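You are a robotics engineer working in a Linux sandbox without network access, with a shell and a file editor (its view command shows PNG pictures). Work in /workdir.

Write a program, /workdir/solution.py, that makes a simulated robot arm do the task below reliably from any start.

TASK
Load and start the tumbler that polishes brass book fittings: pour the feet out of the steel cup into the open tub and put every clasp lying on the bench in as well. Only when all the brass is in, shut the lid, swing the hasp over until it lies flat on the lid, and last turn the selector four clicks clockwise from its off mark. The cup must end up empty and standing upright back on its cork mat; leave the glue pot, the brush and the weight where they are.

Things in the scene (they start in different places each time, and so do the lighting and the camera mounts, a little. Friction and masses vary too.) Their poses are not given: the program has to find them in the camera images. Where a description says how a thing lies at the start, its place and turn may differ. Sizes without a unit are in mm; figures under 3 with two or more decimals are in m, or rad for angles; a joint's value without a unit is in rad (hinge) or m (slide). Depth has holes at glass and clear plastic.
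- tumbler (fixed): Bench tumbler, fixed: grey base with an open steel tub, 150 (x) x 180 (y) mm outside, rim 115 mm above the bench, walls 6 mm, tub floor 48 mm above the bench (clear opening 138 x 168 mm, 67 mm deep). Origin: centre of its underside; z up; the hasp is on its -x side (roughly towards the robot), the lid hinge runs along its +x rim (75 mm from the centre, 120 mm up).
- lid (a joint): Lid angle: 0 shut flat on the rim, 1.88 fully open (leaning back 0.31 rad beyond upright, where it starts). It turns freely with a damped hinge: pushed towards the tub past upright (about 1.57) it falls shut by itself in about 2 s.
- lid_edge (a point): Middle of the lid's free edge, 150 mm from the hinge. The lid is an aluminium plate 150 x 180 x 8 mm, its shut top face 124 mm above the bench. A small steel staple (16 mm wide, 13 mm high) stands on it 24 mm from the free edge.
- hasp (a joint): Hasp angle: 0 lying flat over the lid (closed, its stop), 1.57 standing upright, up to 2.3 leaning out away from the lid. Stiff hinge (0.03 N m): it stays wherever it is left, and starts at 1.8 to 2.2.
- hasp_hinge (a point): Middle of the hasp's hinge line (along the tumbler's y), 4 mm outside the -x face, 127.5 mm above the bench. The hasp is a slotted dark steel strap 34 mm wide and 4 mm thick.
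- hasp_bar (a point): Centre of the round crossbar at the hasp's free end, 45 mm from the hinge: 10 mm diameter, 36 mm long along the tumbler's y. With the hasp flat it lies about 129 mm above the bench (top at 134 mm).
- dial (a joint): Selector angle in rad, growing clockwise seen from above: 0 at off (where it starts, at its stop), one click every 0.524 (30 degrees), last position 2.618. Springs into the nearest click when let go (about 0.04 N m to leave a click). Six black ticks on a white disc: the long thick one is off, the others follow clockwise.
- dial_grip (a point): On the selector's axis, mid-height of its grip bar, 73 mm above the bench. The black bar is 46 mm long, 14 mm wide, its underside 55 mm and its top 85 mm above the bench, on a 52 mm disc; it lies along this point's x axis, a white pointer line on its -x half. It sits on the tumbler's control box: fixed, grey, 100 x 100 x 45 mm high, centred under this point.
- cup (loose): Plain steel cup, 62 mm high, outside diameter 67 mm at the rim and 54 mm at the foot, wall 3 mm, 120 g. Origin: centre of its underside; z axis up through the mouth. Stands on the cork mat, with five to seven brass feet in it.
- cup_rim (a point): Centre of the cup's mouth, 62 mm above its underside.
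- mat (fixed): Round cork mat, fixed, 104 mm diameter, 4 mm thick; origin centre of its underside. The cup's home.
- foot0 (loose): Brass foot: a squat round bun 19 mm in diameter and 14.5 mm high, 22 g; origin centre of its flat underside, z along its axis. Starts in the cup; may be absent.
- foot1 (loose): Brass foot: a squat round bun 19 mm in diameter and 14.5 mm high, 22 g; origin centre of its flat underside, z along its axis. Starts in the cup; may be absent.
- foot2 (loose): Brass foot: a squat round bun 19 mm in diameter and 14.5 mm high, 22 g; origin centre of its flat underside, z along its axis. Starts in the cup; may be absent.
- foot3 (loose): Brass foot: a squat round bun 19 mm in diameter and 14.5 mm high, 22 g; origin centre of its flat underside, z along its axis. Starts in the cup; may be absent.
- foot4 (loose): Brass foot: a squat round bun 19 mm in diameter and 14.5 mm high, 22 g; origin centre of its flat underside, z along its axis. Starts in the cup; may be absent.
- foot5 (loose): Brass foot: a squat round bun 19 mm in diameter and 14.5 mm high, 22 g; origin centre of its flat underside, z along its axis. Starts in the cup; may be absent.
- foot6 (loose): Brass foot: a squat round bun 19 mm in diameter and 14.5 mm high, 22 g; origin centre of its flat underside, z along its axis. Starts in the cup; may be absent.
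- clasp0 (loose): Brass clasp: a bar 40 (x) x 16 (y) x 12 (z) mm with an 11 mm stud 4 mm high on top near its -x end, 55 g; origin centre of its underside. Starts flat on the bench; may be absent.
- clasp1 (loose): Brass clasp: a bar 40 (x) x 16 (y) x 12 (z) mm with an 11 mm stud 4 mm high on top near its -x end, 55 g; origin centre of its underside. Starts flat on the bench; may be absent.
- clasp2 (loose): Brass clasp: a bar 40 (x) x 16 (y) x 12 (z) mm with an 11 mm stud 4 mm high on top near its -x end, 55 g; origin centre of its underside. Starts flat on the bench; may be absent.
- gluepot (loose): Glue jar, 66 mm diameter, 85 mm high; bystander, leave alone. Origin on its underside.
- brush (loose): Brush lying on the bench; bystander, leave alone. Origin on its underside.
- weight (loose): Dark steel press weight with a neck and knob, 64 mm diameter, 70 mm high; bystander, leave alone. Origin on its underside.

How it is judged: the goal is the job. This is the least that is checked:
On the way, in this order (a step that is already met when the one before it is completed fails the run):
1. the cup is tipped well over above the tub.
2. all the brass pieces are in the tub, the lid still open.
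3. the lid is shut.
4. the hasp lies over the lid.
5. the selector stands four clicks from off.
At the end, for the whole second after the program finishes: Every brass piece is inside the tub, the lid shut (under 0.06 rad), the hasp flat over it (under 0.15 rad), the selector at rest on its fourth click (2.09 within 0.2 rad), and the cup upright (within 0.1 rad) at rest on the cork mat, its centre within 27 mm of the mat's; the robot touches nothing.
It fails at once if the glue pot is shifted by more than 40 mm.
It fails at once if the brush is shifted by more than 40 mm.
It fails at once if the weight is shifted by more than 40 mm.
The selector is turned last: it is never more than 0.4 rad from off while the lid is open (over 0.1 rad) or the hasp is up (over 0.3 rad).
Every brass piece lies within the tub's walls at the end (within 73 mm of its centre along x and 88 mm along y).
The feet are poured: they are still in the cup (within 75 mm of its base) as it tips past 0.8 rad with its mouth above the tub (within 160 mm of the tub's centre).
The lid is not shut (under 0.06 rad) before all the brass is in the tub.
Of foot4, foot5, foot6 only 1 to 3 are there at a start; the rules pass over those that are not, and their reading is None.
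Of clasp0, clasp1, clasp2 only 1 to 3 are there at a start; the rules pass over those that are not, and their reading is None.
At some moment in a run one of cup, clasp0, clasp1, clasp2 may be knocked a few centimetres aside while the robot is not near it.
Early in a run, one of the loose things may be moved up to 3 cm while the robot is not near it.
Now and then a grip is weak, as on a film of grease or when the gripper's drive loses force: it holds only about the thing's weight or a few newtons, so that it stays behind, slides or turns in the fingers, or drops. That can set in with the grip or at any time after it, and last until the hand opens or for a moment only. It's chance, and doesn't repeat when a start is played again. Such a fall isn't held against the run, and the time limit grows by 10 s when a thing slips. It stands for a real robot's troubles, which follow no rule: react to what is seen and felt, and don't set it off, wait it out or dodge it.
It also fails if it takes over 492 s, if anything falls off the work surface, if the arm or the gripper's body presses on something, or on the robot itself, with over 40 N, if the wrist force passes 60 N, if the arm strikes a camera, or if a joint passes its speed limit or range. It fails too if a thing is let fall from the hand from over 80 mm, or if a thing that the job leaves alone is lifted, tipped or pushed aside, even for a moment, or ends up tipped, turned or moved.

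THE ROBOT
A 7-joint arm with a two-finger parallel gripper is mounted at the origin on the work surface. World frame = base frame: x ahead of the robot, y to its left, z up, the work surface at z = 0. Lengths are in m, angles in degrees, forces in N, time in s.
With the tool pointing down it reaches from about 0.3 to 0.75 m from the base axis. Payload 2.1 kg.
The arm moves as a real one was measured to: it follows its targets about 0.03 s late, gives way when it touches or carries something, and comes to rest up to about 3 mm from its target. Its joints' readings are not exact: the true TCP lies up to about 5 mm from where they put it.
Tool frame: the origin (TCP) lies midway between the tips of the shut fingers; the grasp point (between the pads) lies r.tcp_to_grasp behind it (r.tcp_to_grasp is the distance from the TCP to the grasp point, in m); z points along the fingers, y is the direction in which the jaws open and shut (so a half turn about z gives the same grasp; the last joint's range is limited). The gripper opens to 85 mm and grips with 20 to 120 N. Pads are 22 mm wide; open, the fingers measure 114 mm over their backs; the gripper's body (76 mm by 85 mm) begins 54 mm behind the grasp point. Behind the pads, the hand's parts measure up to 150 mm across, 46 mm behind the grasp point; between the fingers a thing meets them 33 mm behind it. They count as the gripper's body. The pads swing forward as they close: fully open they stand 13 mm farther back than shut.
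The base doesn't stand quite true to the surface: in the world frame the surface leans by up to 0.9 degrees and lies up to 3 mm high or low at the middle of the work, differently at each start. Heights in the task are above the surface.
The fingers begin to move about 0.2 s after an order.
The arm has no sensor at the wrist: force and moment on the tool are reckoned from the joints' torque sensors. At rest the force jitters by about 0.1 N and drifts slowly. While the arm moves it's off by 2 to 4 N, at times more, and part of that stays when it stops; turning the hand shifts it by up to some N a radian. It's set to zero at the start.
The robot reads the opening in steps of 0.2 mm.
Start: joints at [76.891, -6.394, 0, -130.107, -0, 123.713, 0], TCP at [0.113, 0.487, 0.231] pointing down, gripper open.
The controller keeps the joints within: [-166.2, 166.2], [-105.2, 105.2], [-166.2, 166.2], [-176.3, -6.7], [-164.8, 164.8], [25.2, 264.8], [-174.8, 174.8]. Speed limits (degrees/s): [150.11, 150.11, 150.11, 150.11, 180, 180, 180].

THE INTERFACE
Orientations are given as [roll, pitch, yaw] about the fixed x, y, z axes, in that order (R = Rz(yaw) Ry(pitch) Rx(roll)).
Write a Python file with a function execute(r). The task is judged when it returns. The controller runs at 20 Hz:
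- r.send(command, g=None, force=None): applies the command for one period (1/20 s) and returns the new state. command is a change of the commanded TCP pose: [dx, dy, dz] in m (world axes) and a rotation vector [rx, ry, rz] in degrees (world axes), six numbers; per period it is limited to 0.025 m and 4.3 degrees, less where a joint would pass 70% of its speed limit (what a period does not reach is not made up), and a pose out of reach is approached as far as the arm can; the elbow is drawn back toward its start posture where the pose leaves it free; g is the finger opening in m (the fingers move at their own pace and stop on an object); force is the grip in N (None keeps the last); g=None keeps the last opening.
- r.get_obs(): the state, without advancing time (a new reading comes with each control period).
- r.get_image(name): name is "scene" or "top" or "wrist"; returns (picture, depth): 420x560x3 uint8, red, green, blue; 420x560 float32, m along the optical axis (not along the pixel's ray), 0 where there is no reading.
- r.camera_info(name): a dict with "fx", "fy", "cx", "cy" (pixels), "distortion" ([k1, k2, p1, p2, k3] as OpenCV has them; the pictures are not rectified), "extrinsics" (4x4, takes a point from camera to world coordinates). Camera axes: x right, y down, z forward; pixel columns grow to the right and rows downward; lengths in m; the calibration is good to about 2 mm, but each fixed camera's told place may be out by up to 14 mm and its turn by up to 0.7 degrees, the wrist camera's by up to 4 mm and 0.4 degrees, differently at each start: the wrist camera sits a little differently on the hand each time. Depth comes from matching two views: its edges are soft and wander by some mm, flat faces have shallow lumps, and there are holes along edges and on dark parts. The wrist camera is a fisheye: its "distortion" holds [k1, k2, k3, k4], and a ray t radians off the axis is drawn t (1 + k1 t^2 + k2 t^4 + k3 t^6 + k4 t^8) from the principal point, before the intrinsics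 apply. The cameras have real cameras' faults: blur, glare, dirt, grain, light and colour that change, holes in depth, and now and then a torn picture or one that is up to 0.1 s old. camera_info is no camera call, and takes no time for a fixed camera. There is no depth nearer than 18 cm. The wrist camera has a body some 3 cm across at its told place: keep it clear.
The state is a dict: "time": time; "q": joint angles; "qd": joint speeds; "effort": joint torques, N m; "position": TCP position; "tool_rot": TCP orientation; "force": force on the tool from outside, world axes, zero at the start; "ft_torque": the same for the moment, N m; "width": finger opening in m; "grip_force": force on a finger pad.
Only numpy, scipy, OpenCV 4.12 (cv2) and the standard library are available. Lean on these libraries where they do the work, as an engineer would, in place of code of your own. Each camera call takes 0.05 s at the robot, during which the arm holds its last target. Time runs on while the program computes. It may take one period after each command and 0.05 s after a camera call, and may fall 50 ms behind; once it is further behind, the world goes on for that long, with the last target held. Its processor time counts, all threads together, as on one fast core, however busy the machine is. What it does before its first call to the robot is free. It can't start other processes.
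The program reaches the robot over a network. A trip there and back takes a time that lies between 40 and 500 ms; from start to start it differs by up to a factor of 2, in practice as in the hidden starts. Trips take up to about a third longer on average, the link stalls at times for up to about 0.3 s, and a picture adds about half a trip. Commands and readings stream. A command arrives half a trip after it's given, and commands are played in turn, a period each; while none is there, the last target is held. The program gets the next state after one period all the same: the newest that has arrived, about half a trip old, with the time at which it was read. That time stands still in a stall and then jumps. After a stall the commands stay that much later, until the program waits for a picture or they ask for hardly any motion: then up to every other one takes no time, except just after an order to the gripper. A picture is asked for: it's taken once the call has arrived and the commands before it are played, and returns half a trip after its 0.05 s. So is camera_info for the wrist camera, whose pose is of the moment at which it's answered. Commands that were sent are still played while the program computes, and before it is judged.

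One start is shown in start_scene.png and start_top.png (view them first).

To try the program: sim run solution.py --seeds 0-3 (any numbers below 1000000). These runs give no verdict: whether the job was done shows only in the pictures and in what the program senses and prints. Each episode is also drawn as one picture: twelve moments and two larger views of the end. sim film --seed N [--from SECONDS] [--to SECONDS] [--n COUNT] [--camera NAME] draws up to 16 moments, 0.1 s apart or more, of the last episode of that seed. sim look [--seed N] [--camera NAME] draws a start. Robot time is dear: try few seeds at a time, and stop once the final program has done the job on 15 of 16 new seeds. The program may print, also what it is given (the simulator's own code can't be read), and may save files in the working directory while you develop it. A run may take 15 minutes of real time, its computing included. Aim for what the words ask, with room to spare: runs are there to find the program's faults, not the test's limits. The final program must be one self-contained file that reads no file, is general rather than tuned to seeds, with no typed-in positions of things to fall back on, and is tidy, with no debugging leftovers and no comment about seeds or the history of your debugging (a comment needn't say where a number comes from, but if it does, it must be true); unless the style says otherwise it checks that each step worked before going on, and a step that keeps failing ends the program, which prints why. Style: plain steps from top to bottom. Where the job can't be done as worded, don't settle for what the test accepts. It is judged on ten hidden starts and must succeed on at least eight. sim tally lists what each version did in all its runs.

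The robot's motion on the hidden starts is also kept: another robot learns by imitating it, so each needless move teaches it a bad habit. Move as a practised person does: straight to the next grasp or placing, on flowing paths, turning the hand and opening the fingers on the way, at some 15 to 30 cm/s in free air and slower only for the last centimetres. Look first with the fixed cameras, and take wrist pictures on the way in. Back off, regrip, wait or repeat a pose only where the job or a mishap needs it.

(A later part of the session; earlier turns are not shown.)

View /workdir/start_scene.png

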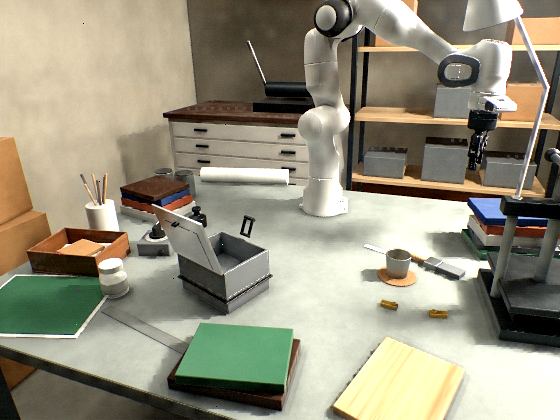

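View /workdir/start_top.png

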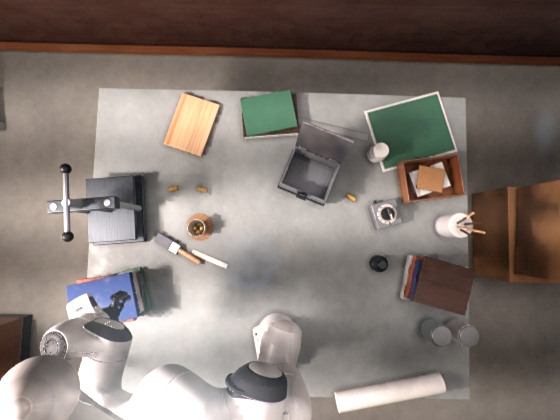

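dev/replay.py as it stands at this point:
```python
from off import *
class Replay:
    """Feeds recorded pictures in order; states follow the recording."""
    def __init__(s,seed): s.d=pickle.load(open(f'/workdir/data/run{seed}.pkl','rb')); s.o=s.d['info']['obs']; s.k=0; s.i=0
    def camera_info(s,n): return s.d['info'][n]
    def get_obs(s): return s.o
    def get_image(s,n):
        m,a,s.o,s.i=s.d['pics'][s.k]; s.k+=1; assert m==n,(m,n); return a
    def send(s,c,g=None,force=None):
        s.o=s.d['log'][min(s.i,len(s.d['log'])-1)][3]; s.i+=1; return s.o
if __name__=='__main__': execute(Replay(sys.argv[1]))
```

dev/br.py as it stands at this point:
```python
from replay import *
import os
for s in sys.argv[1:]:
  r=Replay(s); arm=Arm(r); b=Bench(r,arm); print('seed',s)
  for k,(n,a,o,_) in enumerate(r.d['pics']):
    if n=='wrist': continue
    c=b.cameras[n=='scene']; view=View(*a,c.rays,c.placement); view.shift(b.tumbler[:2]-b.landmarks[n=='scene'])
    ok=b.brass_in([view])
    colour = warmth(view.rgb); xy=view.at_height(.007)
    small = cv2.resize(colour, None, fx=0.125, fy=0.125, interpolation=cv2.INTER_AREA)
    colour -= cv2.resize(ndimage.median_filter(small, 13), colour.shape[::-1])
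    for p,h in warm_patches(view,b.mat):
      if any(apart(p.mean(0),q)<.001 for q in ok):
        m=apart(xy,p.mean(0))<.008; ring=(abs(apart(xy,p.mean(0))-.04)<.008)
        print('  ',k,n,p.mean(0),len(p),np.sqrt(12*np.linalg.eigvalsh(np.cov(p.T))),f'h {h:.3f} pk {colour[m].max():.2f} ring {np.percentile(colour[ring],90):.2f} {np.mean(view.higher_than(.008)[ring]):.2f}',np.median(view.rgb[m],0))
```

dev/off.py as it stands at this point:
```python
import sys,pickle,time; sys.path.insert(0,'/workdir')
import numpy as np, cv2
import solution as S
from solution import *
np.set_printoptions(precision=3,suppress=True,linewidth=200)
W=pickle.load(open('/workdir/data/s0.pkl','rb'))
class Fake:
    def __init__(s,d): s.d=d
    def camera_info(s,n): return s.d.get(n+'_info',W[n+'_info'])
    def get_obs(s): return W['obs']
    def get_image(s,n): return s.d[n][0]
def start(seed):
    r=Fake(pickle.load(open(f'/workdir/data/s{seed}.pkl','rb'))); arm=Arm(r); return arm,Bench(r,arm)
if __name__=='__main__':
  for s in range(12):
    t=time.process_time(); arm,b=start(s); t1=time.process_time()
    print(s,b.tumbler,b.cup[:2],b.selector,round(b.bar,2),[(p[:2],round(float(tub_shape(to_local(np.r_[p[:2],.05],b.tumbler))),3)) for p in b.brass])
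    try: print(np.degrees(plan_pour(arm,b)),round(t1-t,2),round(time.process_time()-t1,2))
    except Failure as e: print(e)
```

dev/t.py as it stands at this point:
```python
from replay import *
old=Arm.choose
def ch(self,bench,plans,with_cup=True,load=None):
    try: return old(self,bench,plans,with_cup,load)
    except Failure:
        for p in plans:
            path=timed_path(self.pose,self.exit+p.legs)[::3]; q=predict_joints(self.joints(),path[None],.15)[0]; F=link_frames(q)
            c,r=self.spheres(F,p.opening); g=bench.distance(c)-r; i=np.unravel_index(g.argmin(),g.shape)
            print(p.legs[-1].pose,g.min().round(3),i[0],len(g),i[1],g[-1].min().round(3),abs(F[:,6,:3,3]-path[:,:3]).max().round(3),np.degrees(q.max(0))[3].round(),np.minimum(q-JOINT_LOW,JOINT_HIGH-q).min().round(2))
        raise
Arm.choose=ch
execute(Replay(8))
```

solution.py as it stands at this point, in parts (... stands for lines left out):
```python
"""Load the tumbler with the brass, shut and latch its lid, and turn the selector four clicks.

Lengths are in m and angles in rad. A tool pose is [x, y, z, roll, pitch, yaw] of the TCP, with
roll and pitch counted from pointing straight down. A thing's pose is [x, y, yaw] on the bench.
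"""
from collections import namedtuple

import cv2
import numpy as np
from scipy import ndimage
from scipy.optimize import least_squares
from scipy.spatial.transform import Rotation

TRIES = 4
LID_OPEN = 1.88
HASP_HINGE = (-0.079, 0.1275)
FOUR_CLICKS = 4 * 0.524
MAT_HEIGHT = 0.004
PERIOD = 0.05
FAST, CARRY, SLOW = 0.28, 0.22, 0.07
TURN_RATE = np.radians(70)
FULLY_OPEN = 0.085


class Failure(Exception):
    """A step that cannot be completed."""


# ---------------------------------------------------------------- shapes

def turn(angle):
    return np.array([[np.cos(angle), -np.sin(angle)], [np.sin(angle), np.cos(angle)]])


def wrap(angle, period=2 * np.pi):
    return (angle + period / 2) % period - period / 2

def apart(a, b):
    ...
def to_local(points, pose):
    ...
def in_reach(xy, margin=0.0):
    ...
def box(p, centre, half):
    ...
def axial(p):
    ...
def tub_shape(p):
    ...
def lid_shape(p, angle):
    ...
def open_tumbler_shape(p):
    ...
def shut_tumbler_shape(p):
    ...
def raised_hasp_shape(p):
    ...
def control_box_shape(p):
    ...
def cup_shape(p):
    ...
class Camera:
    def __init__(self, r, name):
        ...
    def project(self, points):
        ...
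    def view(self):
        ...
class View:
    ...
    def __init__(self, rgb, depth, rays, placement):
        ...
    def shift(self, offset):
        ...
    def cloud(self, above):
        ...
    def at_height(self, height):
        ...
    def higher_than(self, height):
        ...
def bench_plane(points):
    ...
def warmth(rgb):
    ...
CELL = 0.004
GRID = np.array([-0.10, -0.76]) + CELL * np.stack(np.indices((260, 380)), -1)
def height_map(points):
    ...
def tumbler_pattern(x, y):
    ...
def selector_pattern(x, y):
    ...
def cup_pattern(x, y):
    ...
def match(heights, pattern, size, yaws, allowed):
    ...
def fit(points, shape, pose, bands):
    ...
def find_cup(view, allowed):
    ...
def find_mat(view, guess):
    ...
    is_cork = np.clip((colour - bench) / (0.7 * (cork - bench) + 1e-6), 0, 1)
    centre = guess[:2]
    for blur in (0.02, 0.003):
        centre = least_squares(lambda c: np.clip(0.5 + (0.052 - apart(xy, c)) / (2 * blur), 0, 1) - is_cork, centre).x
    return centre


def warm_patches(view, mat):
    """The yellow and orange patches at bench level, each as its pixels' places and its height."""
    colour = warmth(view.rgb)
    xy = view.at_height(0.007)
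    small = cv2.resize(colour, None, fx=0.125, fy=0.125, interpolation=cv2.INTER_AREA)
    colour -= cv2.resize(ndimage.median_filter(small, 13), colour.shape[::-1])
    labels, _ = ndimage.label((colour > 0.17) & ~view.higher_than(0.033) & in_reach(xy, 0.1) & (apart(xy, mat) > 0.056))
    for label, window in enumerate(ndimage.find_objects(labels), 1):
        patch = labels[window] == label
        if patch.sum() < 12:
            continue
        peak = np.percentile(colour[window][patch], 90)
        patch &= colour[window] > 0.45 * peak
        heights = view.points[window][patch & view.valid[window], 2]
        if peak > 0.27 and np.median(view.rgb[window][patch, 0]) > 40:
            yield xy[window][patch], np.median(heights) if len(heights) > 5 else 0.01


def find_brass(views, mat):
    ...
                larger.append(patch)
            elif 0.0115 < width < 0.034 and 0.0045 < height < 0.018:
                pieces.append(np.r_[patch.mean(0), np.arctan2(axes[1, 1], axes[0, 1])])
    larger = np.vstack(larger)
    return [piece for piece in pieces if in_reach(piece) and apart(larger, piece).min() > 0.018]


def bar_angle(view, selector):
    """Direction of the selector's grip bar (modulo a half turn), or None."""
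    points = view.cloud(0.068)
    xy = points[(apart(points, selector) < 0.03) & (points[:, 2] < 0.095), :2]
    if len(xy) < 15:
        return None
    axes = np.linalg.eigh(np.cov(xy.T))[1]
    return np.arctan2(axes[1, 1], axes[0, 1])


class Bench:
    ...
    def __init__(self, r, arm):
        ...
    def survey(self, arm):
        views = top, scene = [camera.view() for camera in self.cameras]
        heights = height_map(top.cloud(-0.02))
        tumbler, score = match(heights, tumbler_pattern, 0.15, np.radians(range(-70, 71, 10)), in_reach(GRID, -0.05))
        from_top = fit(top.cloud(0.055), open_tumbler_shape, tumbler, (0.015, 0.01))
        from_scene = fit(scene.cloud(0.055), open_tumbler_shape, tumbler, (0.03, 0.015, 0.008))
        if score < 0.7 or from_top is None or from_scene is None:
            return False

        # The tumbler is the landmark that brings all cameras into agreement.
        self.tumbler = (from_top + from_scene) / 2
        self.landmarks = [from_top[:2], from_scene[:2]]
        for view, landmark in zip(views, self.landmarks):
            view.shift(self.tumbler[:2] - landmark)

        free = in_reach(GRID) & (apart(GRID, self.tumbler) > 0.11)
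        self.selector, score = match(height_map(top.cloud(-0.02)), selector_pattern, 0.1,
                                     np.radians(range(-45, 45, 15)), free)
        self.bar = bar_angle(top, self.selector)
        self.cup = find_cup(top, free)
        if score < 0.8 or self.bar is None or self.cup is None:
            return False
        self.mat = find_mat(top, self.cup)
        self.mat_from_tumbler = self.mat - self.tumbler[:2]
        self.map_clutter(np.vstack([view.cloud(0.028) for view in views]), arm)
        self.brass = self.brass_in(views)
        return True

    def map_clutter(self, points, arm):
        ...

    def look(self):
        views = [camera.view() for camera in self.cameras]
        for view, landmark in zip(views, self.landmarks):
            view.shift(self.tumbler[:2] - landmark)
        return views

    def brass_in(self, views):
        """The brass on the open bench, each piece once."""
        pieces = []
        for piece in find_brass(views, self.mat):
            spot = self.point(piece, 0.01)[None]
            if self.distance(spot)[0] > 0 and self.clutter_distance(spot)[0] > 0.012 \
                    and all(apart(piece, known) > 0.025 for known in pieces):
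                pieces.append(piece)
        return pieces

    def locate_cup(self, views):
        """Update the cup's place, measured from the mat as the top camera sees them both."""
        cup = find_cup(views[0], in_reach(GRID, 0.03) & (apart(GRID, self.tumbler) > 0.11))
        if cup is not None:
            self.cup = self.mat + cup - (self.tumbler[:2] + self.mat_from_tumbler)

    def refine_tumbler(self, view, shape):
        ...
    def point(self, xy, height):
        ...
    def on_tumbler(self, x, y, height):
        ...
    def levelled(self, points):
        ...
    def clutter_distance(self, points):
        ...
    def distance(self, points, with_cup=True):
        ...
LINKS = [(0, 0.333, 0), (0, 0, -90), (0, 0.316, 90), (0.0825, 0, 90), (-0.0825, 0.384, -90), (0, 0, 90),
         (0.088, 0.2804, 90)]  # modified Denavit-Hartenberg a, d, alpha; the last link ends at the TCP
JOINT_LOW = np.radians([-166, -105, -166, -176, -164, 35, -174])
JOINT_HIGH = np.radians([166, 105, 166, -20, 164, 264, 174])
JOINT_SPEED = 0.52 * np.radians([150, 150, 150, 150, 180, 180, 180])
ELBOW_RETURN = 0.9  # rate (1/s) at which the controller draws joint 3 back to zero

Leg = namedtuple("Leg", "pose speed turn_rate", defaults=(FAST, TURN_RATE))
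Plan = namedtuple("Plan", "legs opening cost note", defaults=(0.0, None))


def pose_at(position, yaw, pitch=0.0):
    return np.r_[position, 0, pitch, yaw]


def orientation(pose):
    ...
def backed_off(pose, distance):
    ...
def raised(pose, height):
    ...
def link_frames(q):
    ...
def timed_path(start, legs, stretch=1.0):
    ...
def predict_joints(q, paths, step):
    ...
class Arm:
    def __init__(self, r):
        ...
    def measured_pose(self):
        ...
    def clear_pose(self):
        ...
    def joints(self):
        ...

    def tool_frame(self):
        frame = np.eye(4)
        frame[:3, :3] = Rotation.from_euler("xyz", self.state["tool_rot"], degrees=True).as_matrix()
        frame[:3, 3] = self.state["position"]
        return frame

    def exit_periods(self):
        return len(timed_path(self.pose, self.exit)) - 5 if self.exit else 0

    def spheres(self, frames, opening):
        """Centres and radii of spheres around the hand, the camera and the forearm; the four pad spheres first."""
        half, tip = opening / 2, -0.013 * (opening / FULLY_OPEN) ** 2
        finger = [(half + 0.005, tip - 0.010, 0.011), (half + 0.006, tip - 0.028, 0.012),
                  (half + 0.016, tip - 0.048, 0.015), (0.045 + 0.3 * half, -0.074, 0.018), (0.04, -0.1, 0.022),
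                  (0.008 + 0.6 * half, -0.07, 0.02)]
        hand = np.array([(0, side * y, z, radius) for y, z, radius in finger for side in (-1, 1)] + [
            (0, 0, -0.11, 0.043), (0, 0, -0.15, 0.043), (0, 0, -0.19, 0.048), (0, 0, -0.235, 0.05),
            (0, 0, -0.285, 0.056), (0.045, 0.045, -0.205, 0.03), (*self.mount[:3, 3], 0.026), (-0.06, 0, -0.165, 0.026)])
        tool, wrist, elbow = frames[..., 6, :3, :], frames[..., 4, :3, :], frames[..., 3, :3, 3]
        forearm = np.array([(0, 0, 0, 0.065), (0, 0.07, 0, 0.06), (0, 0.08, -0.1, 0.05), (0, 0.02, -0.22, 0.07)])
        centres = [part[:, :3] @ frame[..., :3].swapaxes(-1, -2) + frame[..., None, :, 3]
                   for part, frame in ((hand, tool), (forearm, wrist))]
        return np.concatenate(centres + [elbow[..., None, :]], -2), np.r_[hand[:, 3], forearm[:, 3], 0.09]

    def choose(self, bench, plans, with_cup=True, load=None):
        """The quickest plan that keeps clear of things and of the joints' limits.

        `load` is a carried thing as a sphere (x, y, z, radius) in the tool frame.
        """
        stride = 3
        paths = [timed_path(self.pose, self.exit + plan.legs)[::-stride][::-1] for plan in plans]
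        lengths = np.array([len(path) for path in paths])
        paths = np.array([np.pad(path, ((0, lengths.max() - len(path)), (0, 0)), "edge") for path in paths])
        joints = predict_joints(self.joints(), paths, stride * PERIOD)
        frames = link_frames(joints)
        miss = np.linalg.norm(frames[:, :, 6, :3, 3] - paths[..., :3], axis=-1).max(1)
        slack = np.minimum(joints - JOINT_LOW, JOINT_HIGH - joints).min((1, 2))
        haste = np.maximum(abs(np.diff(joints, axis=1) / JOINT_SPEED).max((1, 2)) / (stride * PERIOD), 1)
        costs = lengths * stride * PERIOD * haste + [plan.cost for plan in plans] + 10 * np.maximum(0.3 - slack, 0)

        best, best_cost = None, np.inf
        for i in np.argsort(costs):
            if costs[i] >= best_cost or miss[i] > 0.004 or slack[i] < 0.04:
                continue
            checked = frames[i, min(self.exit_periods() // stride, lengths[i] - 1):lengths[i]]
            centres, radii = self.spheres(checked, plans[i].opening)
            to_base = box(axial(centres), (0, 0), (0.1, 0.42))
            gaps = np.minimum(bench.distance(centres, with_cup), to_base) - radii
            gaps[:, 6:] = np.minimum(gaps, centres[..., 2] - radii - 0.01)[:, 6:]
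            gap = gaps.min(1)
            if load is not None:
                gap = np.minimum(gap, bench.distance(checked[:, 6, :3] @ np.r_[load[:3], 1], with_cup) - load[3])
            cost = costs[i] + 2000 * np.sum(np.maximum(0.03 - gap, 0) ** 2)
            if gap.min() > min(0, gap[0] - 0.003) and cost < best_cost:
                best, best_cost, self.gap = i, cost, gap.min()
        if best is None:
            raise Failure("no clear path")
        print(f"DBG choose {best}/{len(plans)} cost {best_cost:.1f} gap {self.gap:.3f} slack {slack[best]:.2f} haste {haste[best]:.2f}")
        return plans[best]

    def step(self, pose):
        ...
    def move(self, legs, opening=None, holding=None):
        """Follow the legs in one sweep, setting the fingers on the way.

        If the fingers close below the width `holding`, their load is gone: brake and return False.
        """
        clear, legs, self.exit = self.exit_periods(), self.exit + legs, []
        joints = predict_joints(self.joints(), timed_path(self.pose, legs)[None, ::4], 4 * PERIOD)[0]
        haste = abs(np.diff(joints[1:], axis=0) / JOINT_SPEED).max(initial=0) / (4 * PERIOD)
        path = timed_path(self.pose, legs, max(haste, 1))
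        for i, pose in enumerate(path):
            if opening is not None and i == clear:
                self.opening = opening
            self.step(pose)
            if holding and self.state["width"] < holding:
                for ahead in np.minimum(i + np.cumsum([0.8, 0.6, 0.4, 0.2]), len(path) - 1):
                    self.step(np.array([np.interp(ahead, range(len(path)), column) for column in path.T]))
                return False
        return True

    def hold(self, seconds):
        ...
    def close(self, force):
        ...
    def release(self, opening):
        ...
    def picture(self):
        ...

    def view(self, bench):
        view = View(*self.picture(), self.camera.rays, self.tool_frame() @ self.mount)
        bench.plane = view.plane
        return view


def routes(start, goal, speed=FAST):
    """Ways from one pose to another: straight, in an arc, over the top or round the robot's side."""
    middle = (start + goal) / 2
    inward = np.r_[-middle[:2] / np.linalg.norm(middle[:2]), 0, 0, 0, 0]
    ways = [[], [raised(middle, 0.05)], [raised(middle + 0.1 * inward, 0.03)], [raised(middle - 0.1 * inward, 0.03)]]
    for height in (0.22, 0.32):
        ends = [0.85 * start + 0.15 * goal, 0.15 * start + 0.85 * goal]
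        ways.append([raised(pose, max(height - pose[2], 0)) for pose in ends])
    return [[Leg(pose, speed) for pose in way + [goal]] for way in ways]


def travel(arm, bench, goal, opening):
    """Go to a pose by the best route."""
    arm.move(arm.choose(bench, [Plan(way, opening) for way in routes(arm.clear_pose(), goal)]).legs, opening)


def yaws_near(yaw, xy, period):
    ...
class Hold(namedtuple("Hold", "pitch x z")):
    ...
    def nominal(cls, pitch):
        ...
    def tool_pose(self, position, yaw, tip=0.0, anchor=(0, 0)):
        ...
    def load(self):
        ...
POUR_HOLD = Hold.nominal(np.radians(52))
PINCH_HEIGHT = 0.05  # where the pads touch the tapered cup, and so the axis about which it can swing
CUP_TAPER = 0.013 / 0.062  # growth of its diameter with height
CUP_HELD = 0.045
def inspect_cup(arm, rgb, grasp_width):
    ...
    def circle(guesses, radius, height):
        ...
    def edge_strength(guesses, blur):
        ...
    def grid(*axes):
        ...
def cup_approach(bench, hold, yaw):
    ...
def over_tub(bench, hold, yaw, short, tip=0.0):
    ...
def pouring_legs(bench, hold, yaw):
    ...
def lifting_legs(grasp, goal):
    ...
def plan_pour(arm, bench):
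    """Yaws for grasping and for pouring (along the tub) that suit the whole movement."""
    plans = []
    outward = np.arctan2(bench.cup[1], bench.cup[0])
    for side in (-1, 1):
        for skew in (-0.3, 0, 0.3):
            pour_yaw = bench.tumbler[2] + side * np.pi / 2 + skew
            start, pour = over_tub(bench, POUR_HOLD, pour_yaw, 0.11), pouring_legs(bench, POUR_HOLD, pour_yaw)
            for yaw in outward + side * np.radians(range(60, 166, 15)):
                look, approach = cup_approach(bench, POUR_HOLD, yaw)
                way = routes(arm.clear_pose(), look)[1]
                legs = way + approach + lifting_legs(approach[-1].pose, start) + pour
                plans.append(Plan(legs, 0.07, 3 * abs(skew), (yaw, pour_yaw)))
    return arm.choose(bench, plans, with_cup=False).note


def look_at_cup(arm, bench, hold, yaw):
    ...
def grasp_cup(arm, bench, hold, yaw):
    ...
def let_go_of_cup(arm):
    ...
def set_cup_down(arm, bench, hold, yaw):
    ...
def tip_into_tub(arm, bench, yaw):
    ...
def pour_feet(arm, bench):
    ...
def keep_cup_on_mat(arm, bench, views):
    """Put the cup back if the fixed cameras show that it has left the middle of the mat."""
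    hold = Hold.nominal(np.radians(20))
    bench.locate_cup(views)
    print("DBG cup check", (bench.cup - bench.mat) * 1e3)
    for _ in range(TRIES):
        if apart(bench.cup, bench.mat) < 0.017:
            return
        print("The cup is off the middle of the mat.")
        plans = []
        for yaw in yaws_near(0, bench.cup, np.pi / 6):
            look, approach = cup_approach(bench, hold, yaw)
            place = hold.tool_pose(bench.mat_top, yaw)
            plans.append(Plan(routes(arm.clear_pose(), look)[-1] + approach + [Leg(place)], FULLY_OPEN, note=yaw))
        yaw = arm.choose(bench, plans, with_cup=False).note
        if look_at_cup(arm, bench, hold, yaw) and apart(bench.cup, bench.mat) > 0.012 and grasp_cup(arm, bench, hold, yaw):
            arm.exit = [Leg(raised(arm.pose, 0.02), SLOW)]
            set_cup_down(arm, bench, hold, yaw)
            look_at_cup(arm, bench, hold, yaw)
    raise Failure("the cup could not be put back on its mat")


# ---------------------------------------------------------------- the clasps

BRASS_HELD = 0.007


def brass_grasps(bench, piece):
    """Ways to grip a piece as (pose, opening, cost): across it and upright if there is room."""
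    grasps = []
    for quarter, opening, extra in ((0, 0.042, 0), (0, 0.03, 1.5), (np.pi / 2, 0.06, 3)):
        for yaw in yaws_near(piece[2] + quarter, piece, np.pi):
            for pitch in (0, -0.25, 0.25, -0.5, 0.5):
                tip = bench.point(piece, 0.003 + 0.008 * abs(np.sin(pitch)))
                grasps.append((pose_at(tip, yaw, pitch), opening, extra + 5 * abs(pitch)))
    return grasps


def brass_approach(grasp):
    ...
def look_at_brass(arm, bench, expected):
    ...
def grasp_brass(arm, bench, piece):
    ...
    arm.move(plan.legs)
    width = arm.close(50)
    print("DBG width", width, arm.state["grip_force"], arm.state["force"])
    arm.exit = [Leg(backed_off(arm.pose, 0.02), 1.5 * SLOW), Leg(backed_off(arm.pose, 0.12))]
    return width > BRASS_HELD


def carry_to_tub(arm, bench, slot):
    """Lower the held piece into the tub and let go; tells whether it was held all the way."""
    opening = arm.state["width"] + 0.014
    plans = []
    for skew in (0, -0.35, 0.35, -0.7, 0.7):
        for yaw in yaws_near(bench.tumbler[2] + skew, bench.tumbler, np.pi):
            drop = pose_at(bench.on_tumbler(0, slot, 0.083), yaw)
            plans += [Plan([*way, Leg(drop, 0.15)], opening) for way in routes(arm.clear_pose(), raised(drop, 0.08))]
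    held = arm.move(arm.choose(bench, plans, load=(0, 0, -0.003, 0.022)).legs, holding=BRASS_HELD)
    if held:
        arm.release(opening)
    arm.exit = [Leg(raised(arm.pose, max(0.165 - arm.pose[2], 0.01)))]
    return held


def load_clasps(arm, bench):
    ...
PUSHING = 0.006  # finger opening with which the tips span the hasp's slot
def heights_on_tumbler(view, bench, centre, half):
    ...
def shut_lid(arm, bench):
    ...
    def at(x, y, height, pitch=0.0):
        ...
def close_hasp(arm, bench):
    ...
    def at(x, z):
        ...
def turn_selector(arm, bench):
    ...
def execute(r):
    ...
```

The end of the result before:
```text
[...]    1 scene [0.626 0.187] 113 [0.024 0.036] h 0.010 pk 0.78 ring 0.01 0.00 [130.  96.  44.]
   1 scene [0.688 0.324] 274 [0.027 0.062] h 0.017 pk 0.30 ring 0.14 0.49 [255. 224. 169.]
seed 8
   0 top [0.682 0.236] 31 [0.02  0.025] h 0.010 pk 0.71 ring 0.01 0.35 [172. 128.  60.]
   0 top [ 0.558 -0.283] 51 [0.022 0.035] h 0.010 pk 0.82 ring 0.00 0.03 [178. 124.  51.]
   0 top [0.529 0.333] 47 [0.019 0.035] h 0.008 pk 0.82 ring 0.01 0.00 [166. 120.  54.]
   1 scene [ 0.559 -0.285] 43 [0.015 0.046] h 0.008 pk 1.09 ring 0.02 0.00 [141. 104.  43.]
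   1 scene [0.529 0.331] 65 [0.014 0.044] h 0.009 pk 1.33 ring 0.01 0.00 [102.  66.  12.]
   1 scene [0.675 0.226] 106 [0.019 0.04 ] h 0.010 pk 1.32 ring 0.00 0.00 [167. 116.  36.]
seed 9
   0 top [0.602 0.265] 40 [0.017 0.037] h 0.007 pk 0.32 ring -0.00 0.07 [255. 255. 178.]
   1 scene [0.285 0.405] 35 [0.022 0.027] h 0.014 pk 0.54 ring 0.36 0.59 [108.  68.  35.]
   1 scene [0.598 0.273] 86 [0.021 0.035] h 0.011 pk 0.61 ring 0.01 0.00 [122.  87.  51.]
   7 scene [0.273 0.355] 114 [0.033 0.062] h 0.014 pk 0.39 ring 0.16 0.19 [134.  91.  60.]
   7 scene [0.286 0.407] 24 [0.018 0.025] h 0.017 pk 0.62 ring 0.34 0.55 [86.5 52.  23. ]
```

```bash
cd /workdir; python3 - <<'E'
s=open('solution.py').read()
def rep(a,b):
    global s
    assert s.count(a)==1,(s.count(a),a); s=s.replace(a,b)
def between(a,b,new):
    global s
    i=s.index(a); j=s.index(b,i) if b else len(s); s=s[:i]+new+s[j:]
between('def warm_patches','def bar_angle','''def patches(view, mat, evidence, threshold):
    """Low patches on the bench in which a measure passes a threshold.

    Yields each as its pixels' places, its height, and how far it stands out from its surroundings.
    """
    xy = view.at_height(0.007)
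    low = ~view.higher_than(0.033) & (apart(xy, mat) > 0.056)
    labels, _ = ndimage.label((evidence > threshold) & low & in_reach(xy, 0.1))
    for label, window in enumerate(ndimage.find_objects(labels), 1):
        patch = labels[window] == label
        if patch.sum() < 12 or np.median(view.rgb[window][patch, 0]) < 30:
            continue
        peak = np.percentile(evidence[window][patch], 90)
        patch &= evidence[window] > 0.45 * peak
        places, heights = xy[window][patch], view.points[window][patch & view.valid[window], 2]
        around = tuple(slice(max(part.start - 60, 0), part.stop + 60, 2) for part in window)
        ring = low[around] & (abs(apart(xy[around], places.mean(0)) - 0.04) < 0.008)
        background = np.percentile(np.r_[evidence[around][ring], 0], 90)
        yield places, np.median(heights) if len(heights) > 5 else 0.01, (peak - 1.5 * background) / threshold


def warm_patches(view, mat):
    colour = warmth(view.rgb)
    small = cv2.resize(colour, None, fx=0.125, fy=0.125, interpolation=cv2.INTER_AREA)
    return patches(view, mat, colour - cv2.resize(ndimage.median_filter(small, 13), colour.shape[::-1]), 0.17)


def raised_patches(view, mat):
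    """For a close view in which glare has bleached the colours."""
    return patches(view, mat, cv2.medianBlur(view.points[..., 2] * view.valid, 5), 0.006)


def find_brass(views, mat, finder):
    """Poses of the patches of a clasp's or a foot's size, with yaw along their length."""
    pieces, larger = [], [np.zeros((1, 2))]
    for view in views:
        for patch, height, contrast in finder(view, mat):
            spread, axes = np.linalg.eigh(np.cov(patch.T))
            width, length = np.sqrt(12 * np.maximum(spread, 0))
            if length > 0.06:
                larger.append(patch)
            elif 0.0115 < width < 0.034 and 0.0045 < height < 0.018 and contrast > 1.55:
                pieces.append(np.r_[patch.mean(0), np.arctan2(axes[1, 1], axes[0, 1])])
    larger = np.vstack(larger)
    return [piece for piece in pieces if in_reach(piece) and apart(larger, piece).min() > 0.015]


''')
rep("def brass_in(self, views):","def brass_in(self, views, finder=warm_patches):")
rep("find_brass(views, self.mat)","find_brass(views, self.mat, finder)")
rep("[(0, 0, 0, 0.065), (0, 0.07, 0, 0.06)","[(0, 0, 0, 0.058), (0, 0.07, 0, 0.056)")
rep('''Plan = namedtuple("Plan", "legs opening cost note", defaults=(0.0, None))''',
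'''# The first `rough` legs of a plan only stand for a route that is chosen later; they are not checked for clearance.
Plan = namedtuple("Plan", "legs opening cost note rough", defaults=(0.0, None, 0))''')
between("    def exit_periods","    def spheres",'''    def periods(self, legs):
        """How long it takes until the end of the exit and of these legs."""
        return len(timed_path(self.pose, self.exit + legs)) - 5 if self.exit + legs else 0

''')
rep('''            checked = frames[i, min(self.exit_periods() // stride, lengths[i] - 1):lengths[i]]
''','''            first = self.periods(plans[i].legs[:plans[i].rough]) // stride
            checked = frames[i, min(first, lengths[i] - 1):lengths[i]]
''')
rep("self.exit_periods(), self.exit","self.periods([]), self.exit")
rep('''        if best is None:
            raise Failure("no clear path")
''','''        if best is None:
            raise NoPath("there is no clear path")
''')
rep('''

# ---------------------------------------------------------------- shapes''','''

class NoPath(Failure):
    """None of the movements considered is clear."""


# ---------------------------------------------------------------- shapes''')
rep("gap.min() > min(0, gap[0] - 0.003) and","gap.min() > (0 if plans[i].rough else min(0, gap[0] - 0.003)) and")
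between("def routes","def travel",'''def routes(start, goal):
    """Ways from one pose to another: straight, in an arc, round a side or over the top."""
    def via(share, outward, height):
        pose = start + share * (goal - start)
        pose[:2] *= max(np.linalg.norm(pose[:2]) + outward, 0.33) / np.linalg.norm(pose[:2])
        pose[2] = max(pose[2], height)
        return pose

    level = (start[2] + goal[2]) / 2
    ways = [[], [via(0.5, 0, level + 0.05)]]
    ways += [[via(0.5, outward, level + 0.03)] for outward in (-0.1, 0.1)]
    ways += [[via(0.3, outward, 0.21), via(0.7, outward, 0.21)] for outward in (-0.08, -0.16, -0.24)]
    ways += [[via(0.15, 0, height), via(0.85, 0, height)] for height in (0.22, 0.32)]
    return [[Leg(pose) for pose in way + [goal]] for way in ways]


''')
rep('''plans.append(Plan(legs, 0.07, 3 * abs(skew), (yaw, pour_yaw)))''','''plans.append(Plan(legs, 0.07, 3 * abs(skew), (yaw, pour_yaw), rough=len(way)))''')
rep('''Plan(routes(arm.clear_pose(), look)[-1] + approach + [Leg(place)], FULLY_OPEN, note=yaw)''','''Plan([Leg(look), *approach, Leg(place)], FULLY_OPEN, note=yaw, rough=1)''')
between("def brass_grasps","def carry_to_tub",'''def brass_grasps(bench, piece, cramped):
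    """Ways to grip a piece as (pose, opening, cost): across it and upright is best."""
    pitches, rolls, skews = (0, -0.25, 0.25), [0], [0]
    if cramped:
        pitches, rolls, skews = np.linspace(-0.6, 0.6, 9), (0, -0.2, 0.2), (0, -0.3, 0.3)
    grasps = []
    for (quarter, opening), pitch, roll, skew in product(((0, 0.038), (1, 0.058)), pitches, rolls, skews):
        tip = bench.point(piece, 0.003 + 0.008 * abs(pitch) + 0.4 * opening * abs(roll))
        cost = 3 * quarter + 5 * abs(pitch) + 20 * abs(roll) + 6 * abs(skew)
        grasps += [(np.r_[tip, roll, pitch, yaw], opening, cost)
                   for yaw in yaws_near(piece[2] + quarter * np.pi / 2 + skew, piece, np.pi)]
    return grasps


def choose_grasp(arm, bench, piece, plan_for):
    """The best of the plans made from the plain grasps or, if none is clear, from the slanted ones."""
    try:
        return arm.choose(bench, [plan_for(*grasp) for grasp in brass_grasps(bench, piece, cramped=False)])
    except NoPath:
        return arm.choose(bench, [plan_for(*grasp) for grasp in brass_grasps(bench, piece, cramped=True)])


def brass_approach(grasp):
    return [Leg(backed_off(grasp, 0.025), CARRY), Leg(grasp, SLOW)]


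def look_at_brass(arm, bench, expected):
    """Move in over the place of a piece and return its pose as the wrist camera sees it, or None."""
    def plan_for(grasp, opening, cost):
        look = backed_off(grasp, 0.12)
        eye = look[:3] + orientation(look).apply(arm.mount[:3, 3])
        hidden = bench.distance(np.linspace(grasp[:3], eye, 20)).min() < 0.012
        return Plan([Leg(look), *brass_approach(grasp)], opening, cost + 10 * hidden, look, rough=1)

    plan = choose_grasp(arm, bench, expected, plan_for)
    travel(arm, bench, plan.note, plan.opening)
    view = arm.view(bench)
    for finder in (warm_patches, raised_patches):
        seen = [piece for piece in bench.brass_in([view], finder) if apart(piece, expected) < 0.11]
        print("DBG brass", expected, seen)
        if seen:
            return min(seen, key=lambda piece: apart(piece, expected))
    return None


def grasp_brass(arm, bench, piece):
    """Close the fingers on a piece; tells whether they hold it."""
    plan = choose_grasp(arm, bench, piece, lambda grasp, opening, cost: Plan(brass_approach(grasp), opening, cost))
    arm.move(plan.legs, plan.opening)
    width = arm.close(50)
    print("DBG width", width, arm.state["grip_force"], arm.pose)
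    arm.exit = [Leg(backed_off(arm.pose, 0.02), 1.5 * SLOW), Leg(backed_off(arm.pose, 0.12))]
    return width > BRASS_HELD


''')
rep("from collections import namedtuple\n","from collections import namedtuple\nfrom itertools import product\n")
open('solution.py','w').write(s)
E
cd dev; export OMP_NUM_THREADS=1 OPENBLAS_NUM_THREADS=1; cat > br.py <<'E'
from replay import *
for s in sys.argv[1:]:
  r=Replay(s); arm=Arm(r); b=Bench(r,arm); print('seed',s,np.array(b.brass).tolist().__len__())
  for k,(n,a,o,_) in enumerate(r.d['pics']):
    t=time.process_time()
    if n=='wrist':
        if abs(o['width']-.04)>.005 and abs(o['width']-.06)>.0002: continue
        arm.state=o; view=View(*a,arm.camera.rays,arm.tool_frame()@arm.mount)
        print('  ',k,n,b.brass_in([view]),'|',b.brass_in([view],raised_patches),round(time.process_time()-t,2))
    else:
        c=b.cameras[n=='scene']; view=View(*a,c.rays,c.placement); view.shift(b.tumbler[:2]-b.landmarks[n=='scene'])
        x=b.brass_in([view])
        if x: print('  ',k,n,x,round(time.process_time()-t,2))
E
python3 br.py 0 1 2 3 4 5 6 7 8 9 | sed 's/array//g'; python3 off.py | grep '^[0-9]' | grep -o '\[(.*' | sed 's/array//g'; python3 replay.py 8 | tail -5
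```

```text
seed 0 3
   0 top [([ 0.587, -0.262,  2.654]), ([0.531, 0.339, 2.315]), ([0.465, 0.387, 1.87 ])] 0.04
   1 scene [([ 0.582, -0.264,  2.919]), ([0.455, 0.381, 2.139]), ([0.522, 0.333, 2.529])] 0.04
   5 wrist [([0.524, 0.338, 2.406])] | [([0.456, 0.385, 1.917]), ([0.524, 0.339, 2.376])] 0.05
   6 wrist [([ 0.588, -0.266,  2.691])] | [([ 0.588, -0.267,  2.7  ])] 0.05
   7 wrist [([0.453, 0.381, 1.933])] | [([0.452, 0.383, 1.932])] 0.05
   14 wrist [] | [] 0.05
   15 wrist [] | [] 0.06
seed 1 1
   0 top [([0.489, 0.182, 1.24 ])] 0.04
   1 scene [([0.485, 0.184, 1.197])] 0.04
   4 wrist [] | [] 0.06
   5 wrist [([0.489, 0.173, 1.308])] | [([0.489, 0.173, 1.344])] 0.06
   12 wrist [] | [] 0.06
   13 wrist [] | [] 0.06
seed 2 1
   0 top [([0.625, 0.367, 2.023])] 0.04
   1 scene [([0.62 , 0.368, 2.099])] 0.04
   5 wrist [([0.619, 0.367, 2.003])] | [([0.62 , 0.367, 2.03 ])] 0.06
   10 wrist [] | [] 0.05
   11 wrist [] | [] 0.06
seed 3 3
   0 top [([ 0.565, -0.323,  2.853]), ([0.552, 0.261, 1.947]), ([0.466, 0.363, 2.446])] 0.05
   1 scene [([ 0.567, -0.32 ,  3.071]), ([0.466, 0.361, 2.585]), ([0.551, 0.26 , 2.107])] 0.04
   6 wrist [([0.549, 0.269, 1.997]), ([0.467, 0.371, 2.344])] | [([0.55 , 0.269, 2.013]), ([ 0.231,  0.355, -2.622])] 0.06
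   7 wrist [([ 0.563, -0.319,  2.895])] | [([ 0.562, -0.319,  2.879])] 0.06
   8 wrist [([0.441, 0.437, 2.406])] | [([0.441, 0.437, 2.418])] 0.06
seed 4 1
   0 top [([0.54 , 0.363, 1.652])] 0.04
   1 scene [([0.528, 0.358, 1.725])] 0.04
   5 wrist [([0.554, 0.353, 1.709])] | [([0.554, 0.353, 1.707]), ([0.678, 0.327, 1.956])] 0.06
   10 wrist [([0.294, 0.376, 1.477])] | [] 0.06
   11 wrist [] | [] 0.06
seed 5 1
   1 scene [([0.559, 0.367, 1.407])] 0.04
   5 wrist [([0.556, 0.378, 1.379])] | [([0.556, 0.378, 1.404])] 0.06
   6 wrist [] | [] 0.05
   11 wrist [] | [] 0.05
   12 wrist [] | [] 0.06
seed 6 2
   0 top [([ 0.586,  0.208, -2.809]), ([ 0.541, -0.247,  0.834])] 0.04
   1 scene [([ 0.538, -0.241, -2.402]), ([ 0.581,  0.212, -2.858])] 0.04
   5 wrist [([ 0.534, -0.239, -2.4  ])] | [([ 0.534, -0.238, -2.368])] 0.05
   6 wrist [([ 0.581,  0.218, -2.773])] | [([ 0.578,  0.217, -2.837])] 0.06
   13 wrist [] | [] 0.06
   14 wrist [] | [] 0.06
seed 7 2
   0 top [([0.631, 0.191, 1.831]), ([ 0.522, -0.173,  1.002])] 0.04
   1 scene [([ 0.515, -0.174,  0.855]), ([0.626, 0.187, 1.914])] 0.03
   5 wrist [([0.631, 0.189, 1.775])] | [([0.63 , 0.189, 1.817])] 0.05
   6 wrist [([0.633, 0.19 , 1.809])] | [([0.633, 0.19 , 1.816]), ([0.224, 0.352, 0.893])] 0.06
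   7 wrist [([ 0.475, -0.2  ,  0.964])] | [([ 0.475, -0.201,  0.964])] 0.05
   12 wrist [] | [] 0.05
   13 wrist [] | [] 0.05
seed 8 3
   0 top [([0.682, 0.236, 1.547]), ([ 0.558, -0.283, -2.75 ]), ([ 0.529,  0.333, -2.838])] 0.04
   1 scene [([ 0.559, -0.285, -2.714]), ([ 0.529,  0.331, -2.836]), ([0.675, 0.226, 0.808])] 0.04
   5 wrist [([ 0.553, -0.273, -2.737])] | [([ 0.554, -0.272, -2.758])] 0.06
seed 9 1
   0 top [([0.602, 0.265, 1.435])] 0.04
   1 scene [([0.598, 0.273, 1.29 ])] 0.04
   5 wrist [([0.593, 0.271, 1.396])] | [([0.593, 0.27 , 1.402])] 0.06
   10 wrist [] | [] 0.06
   11 wrist [] | [] 0.06
[(([ 0.588, -0.262]), 0.121), (([0.531, 0.339]), 0.286), (([0.465, 0.387]), 0.342)]
[(([0.489, 0.182]), 0.173)]
[(([0.626, 0.366]), 0.193)]
[(([ 0.565, -0.322]), 0.122), (([0.553, 0.261]), 0.266), (([0.467, 0.363]), 0.356)]
[(([0.539, 0.363]), 0.215)]
[(([0.559, 0.367]), 0.147)]
[(([0.586, 0.208]), 0.055), (([ 0.541, -0.248]), 0.221)]
[(([0.631, 0.191]), 0.112), (([ 0.522, -0.173]), 0.085)]
[(([0.683, 0.232]), 0.121), (([ 0.559, -0.285]), 0.238), (([0.531, 0.331]), 0.153)]
[(([0.603, 0.265]), 0.097)]
[(([ 0.663, -0.187]), 0.243), (([0.574, 0.29 ]), 0.063), (([0.532, 0.362]), 0.138)]
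[(([0.579, 0.167]), 0.076), (([ 0.508, -0.26 ]), 0.169), (([0.439, 0.342]), 0.243)]
DBG choose 0/12 cost 1.4 gap 0.041 slack 0.73 haste 1.00
DBG width 0.014175 51.44508361816406 [ 0.553 -0.273  0.001  0.     0.    -2.737]
DBG choose 64/81 cost 4.0 gap 0.015 slack 0.74 haste 1.00
DBG choose 10/12 cost 16.4 gap 0.002 slack 0.19 haste 1.91
Stopped: there is no clear path
```

```bash
cd /workdir; python3 - <<'E'
s=open('solution.py').read()
def rep(a,b):
    global s
    assert s.count(a)==1,(s.count(a),a); s=s.replace(a,b)
def between(a,b,new):
    global s
    i=s.index(a); j=s.index(b,i) if b else len(s); s=s[:i]+new+s[j:]
between('def find_brass','def bar_angle','''def sort_patches(found):
    """Split patches into the poses of those with a clasp's or a foot's size and the places covered by larger ones.

    The poses have their yaw along the length; the most fully seen come first.
    """
    pieces, larger = [], [np.zeros((1, 2))]
    for patch, height, contrast in found:
        spread, axes = np.linalg.eigh(np.cov(patch.T))
        width, length = np.sqrt(12 * np.maximum(spread, 0))
        if length > 0.06:
            larger.append(patch)
        elif 0.0115 < width < 0.034 and 0.0045 < height < 0.018 and contrast > 1.55:
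            pieces.append((length / width, np.r_[patch.mean(0), np.arctan2(axes[1, 1], axes[0, 1])]))
    return [pose for _, pose in sorted(pieces, key=lambda piece: -piece[0])], np.vstack(larger)


''')
between('    def brass_in','    def locate_cup','''    def brass_in(self, views, finder=warm_patches):
        """The brass on the open bench, each piece once."""
        candidates, larger = sort_patches(patch for view in views for patch in finder(view, self.mat))
        pieces = []
        for piece in candidates:
            spot = self.point(piece, 0.01)[None]
            if in_reach(piece) and apart(np.vstack([larger, self.wood]), piece).min() > 0.015 \\
                    and self.distance(spot)[0] > 0 and self.clutter_distance(spot)[0] > 0.012 \\
                    and all(apart(piece, known) > 0.025 for known in pieces):
                pieces.append(piece)
        return pieces

''')
rep('''        self.brass = self.brass_in(views)
''','''        _, larger = sort_patches(patch for view in views for patch in warm_patches(view, self.mat))
        self.wood = larger[apart(larger, self.mat) > 0.08]  # such as the brush's handle, of which a part looks like brass
        self.brass = self.brass_in(views)
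''')
rep('''    for finder in (warm_patches, raised_patches):
        seen = [piece for piece in bench.brass_in([view], finder) if apart(piece, expected) < 0.11]''','''    for finder, within in ((warm_patches, 0.11), (raised_patches, 0.03)):
        seen = [piece for piece in bench.brass_in([view], finder) if apart(piece, expected) < within]''')
rep("def choose(self, bench, plans, with_cup=True, load=None):","def choose(self, bench, plans, with_cup=True, load=None, max_cost=np.inf):")
rep("best, best_cost = None, np.inf","best, best_cost = None, max_cost")
rep("cramped=False)])","cramped=False)], max_cost=10)")
rep("if none is clear","if none is well clear")
rep('''        best, best_cost = None, max_cost
''','''        best, best_cost = None, max_cost
''')
open('solution.py','w').write(s)
E
cd dev; export OMP_NUM_THREADS=1 OPENBLAS_NUM_THREADS=1; python3 t.py | tail -22; python3 off.py | grep '^[0-9]' | grep -o '\[(.*' | sed 's/array//g'
```

```text
DBG choose 11/48 cost 15.2 gap 0.011 slack 0.42 haste 1.08
DBG choose 3/9 cost 3.8 gap 0.061 slack 0.42 haste 1.00
DBG cup [ 0.347 -0.358] [ 0.353 -0.363] mat [ 0.339 -0.363]
DBG width 0.060975 117.74688173085451
DBG tumbler [0.548 0.08  0.577] [0.552 0.07  0.547]
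DBG inspect 52.0 [-1.25  2.25 -1.5 ] 0.05 0.5662407531943511 [0.278 0.47  0.499]
DBG inspect 50.99732385852106 [-1.25  2.25 -3.  ] 0.04678076923076922 0.0 [-0.06  -0.03  -0.025]
DBG choose 0/9 cost 3.5 gap 0.030 slack 0.77 haste 1.00
[(([0.465, 0.387]), 0.342), (([0.523, 0.333]), 0.28), (([ 0.588, -0.262]), 0.121)]
[(([0.489, 0.182]), 0.173)]
[(([0.626, 0.366]), 0.193)]
[(([0.466, 0.361]), 0.354), (([ 0.565, -0.322]), 0.122), (([0.553, 0.261]), 0.266)]
[(([0.539, 0.363]), 0.215)]
[(([0.559, 0.367]), 0.147)]
[(([ 0.537, -0.24 ]), 0.214), (([0.582, 0.213]), 0.059)]
[(([ 0.515, -0.173]), 0.089), (([0.631, 0.191]), 0.112)]
[(([0.528, 0.333]), 0.156), (([ 0.558, -0.283]), 0.235), (([0.674, 0.228]), 0.111)]
[(([0.603, 0.265]), 0.097)]
[(([0.529, 0.358]), 0.136), (([0.571, 0.287]), 0.059), (([ 0.663, -0.187]), 0.243)]
[(([0.439, 0.342]), 0.243), (([0.578, 0.164]), 0.072), (([ 0.508, -0.26 ]), 0.169)]
Traceback (most recent call last):
  File "/workdir/dev/t.py", line 12, in <module>
    execute(Replay(8))
    ~~~~~~~^^^^^^^^^^^
  File "/workdir/solution.py", line 1086, in execute
    views = load_clasps(arm, bench)
  File "/workdir/solution.py", line 979, in load_clasps
    piece = look_at_brass(arm, bench, expected)
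  File "/workdir/solution.py", line 931, in look_at_brass
    plan = choose_grasp(arm, bench, expected, plan_for)
  File "/workdir/solution.py", line 914, in choose_grasp
    return arm.choose(bench, [plan_for(*grasp) for grasp in brass_grasps(bench, piece, cramped=False)], max_cost=10)
           ~~~~~~~~~~^^^^^^^^^^^^^^^^^^^^^^^^^^^^^^^^^^^^^^^^^^^^^^^^^^^^^^^^^^^^^^^^^^^^^^^^^^^^^^^^^^^^^^^^^^^^^^^
TypeError: ch() got an unexpected keyword argument 'max_cost'
```

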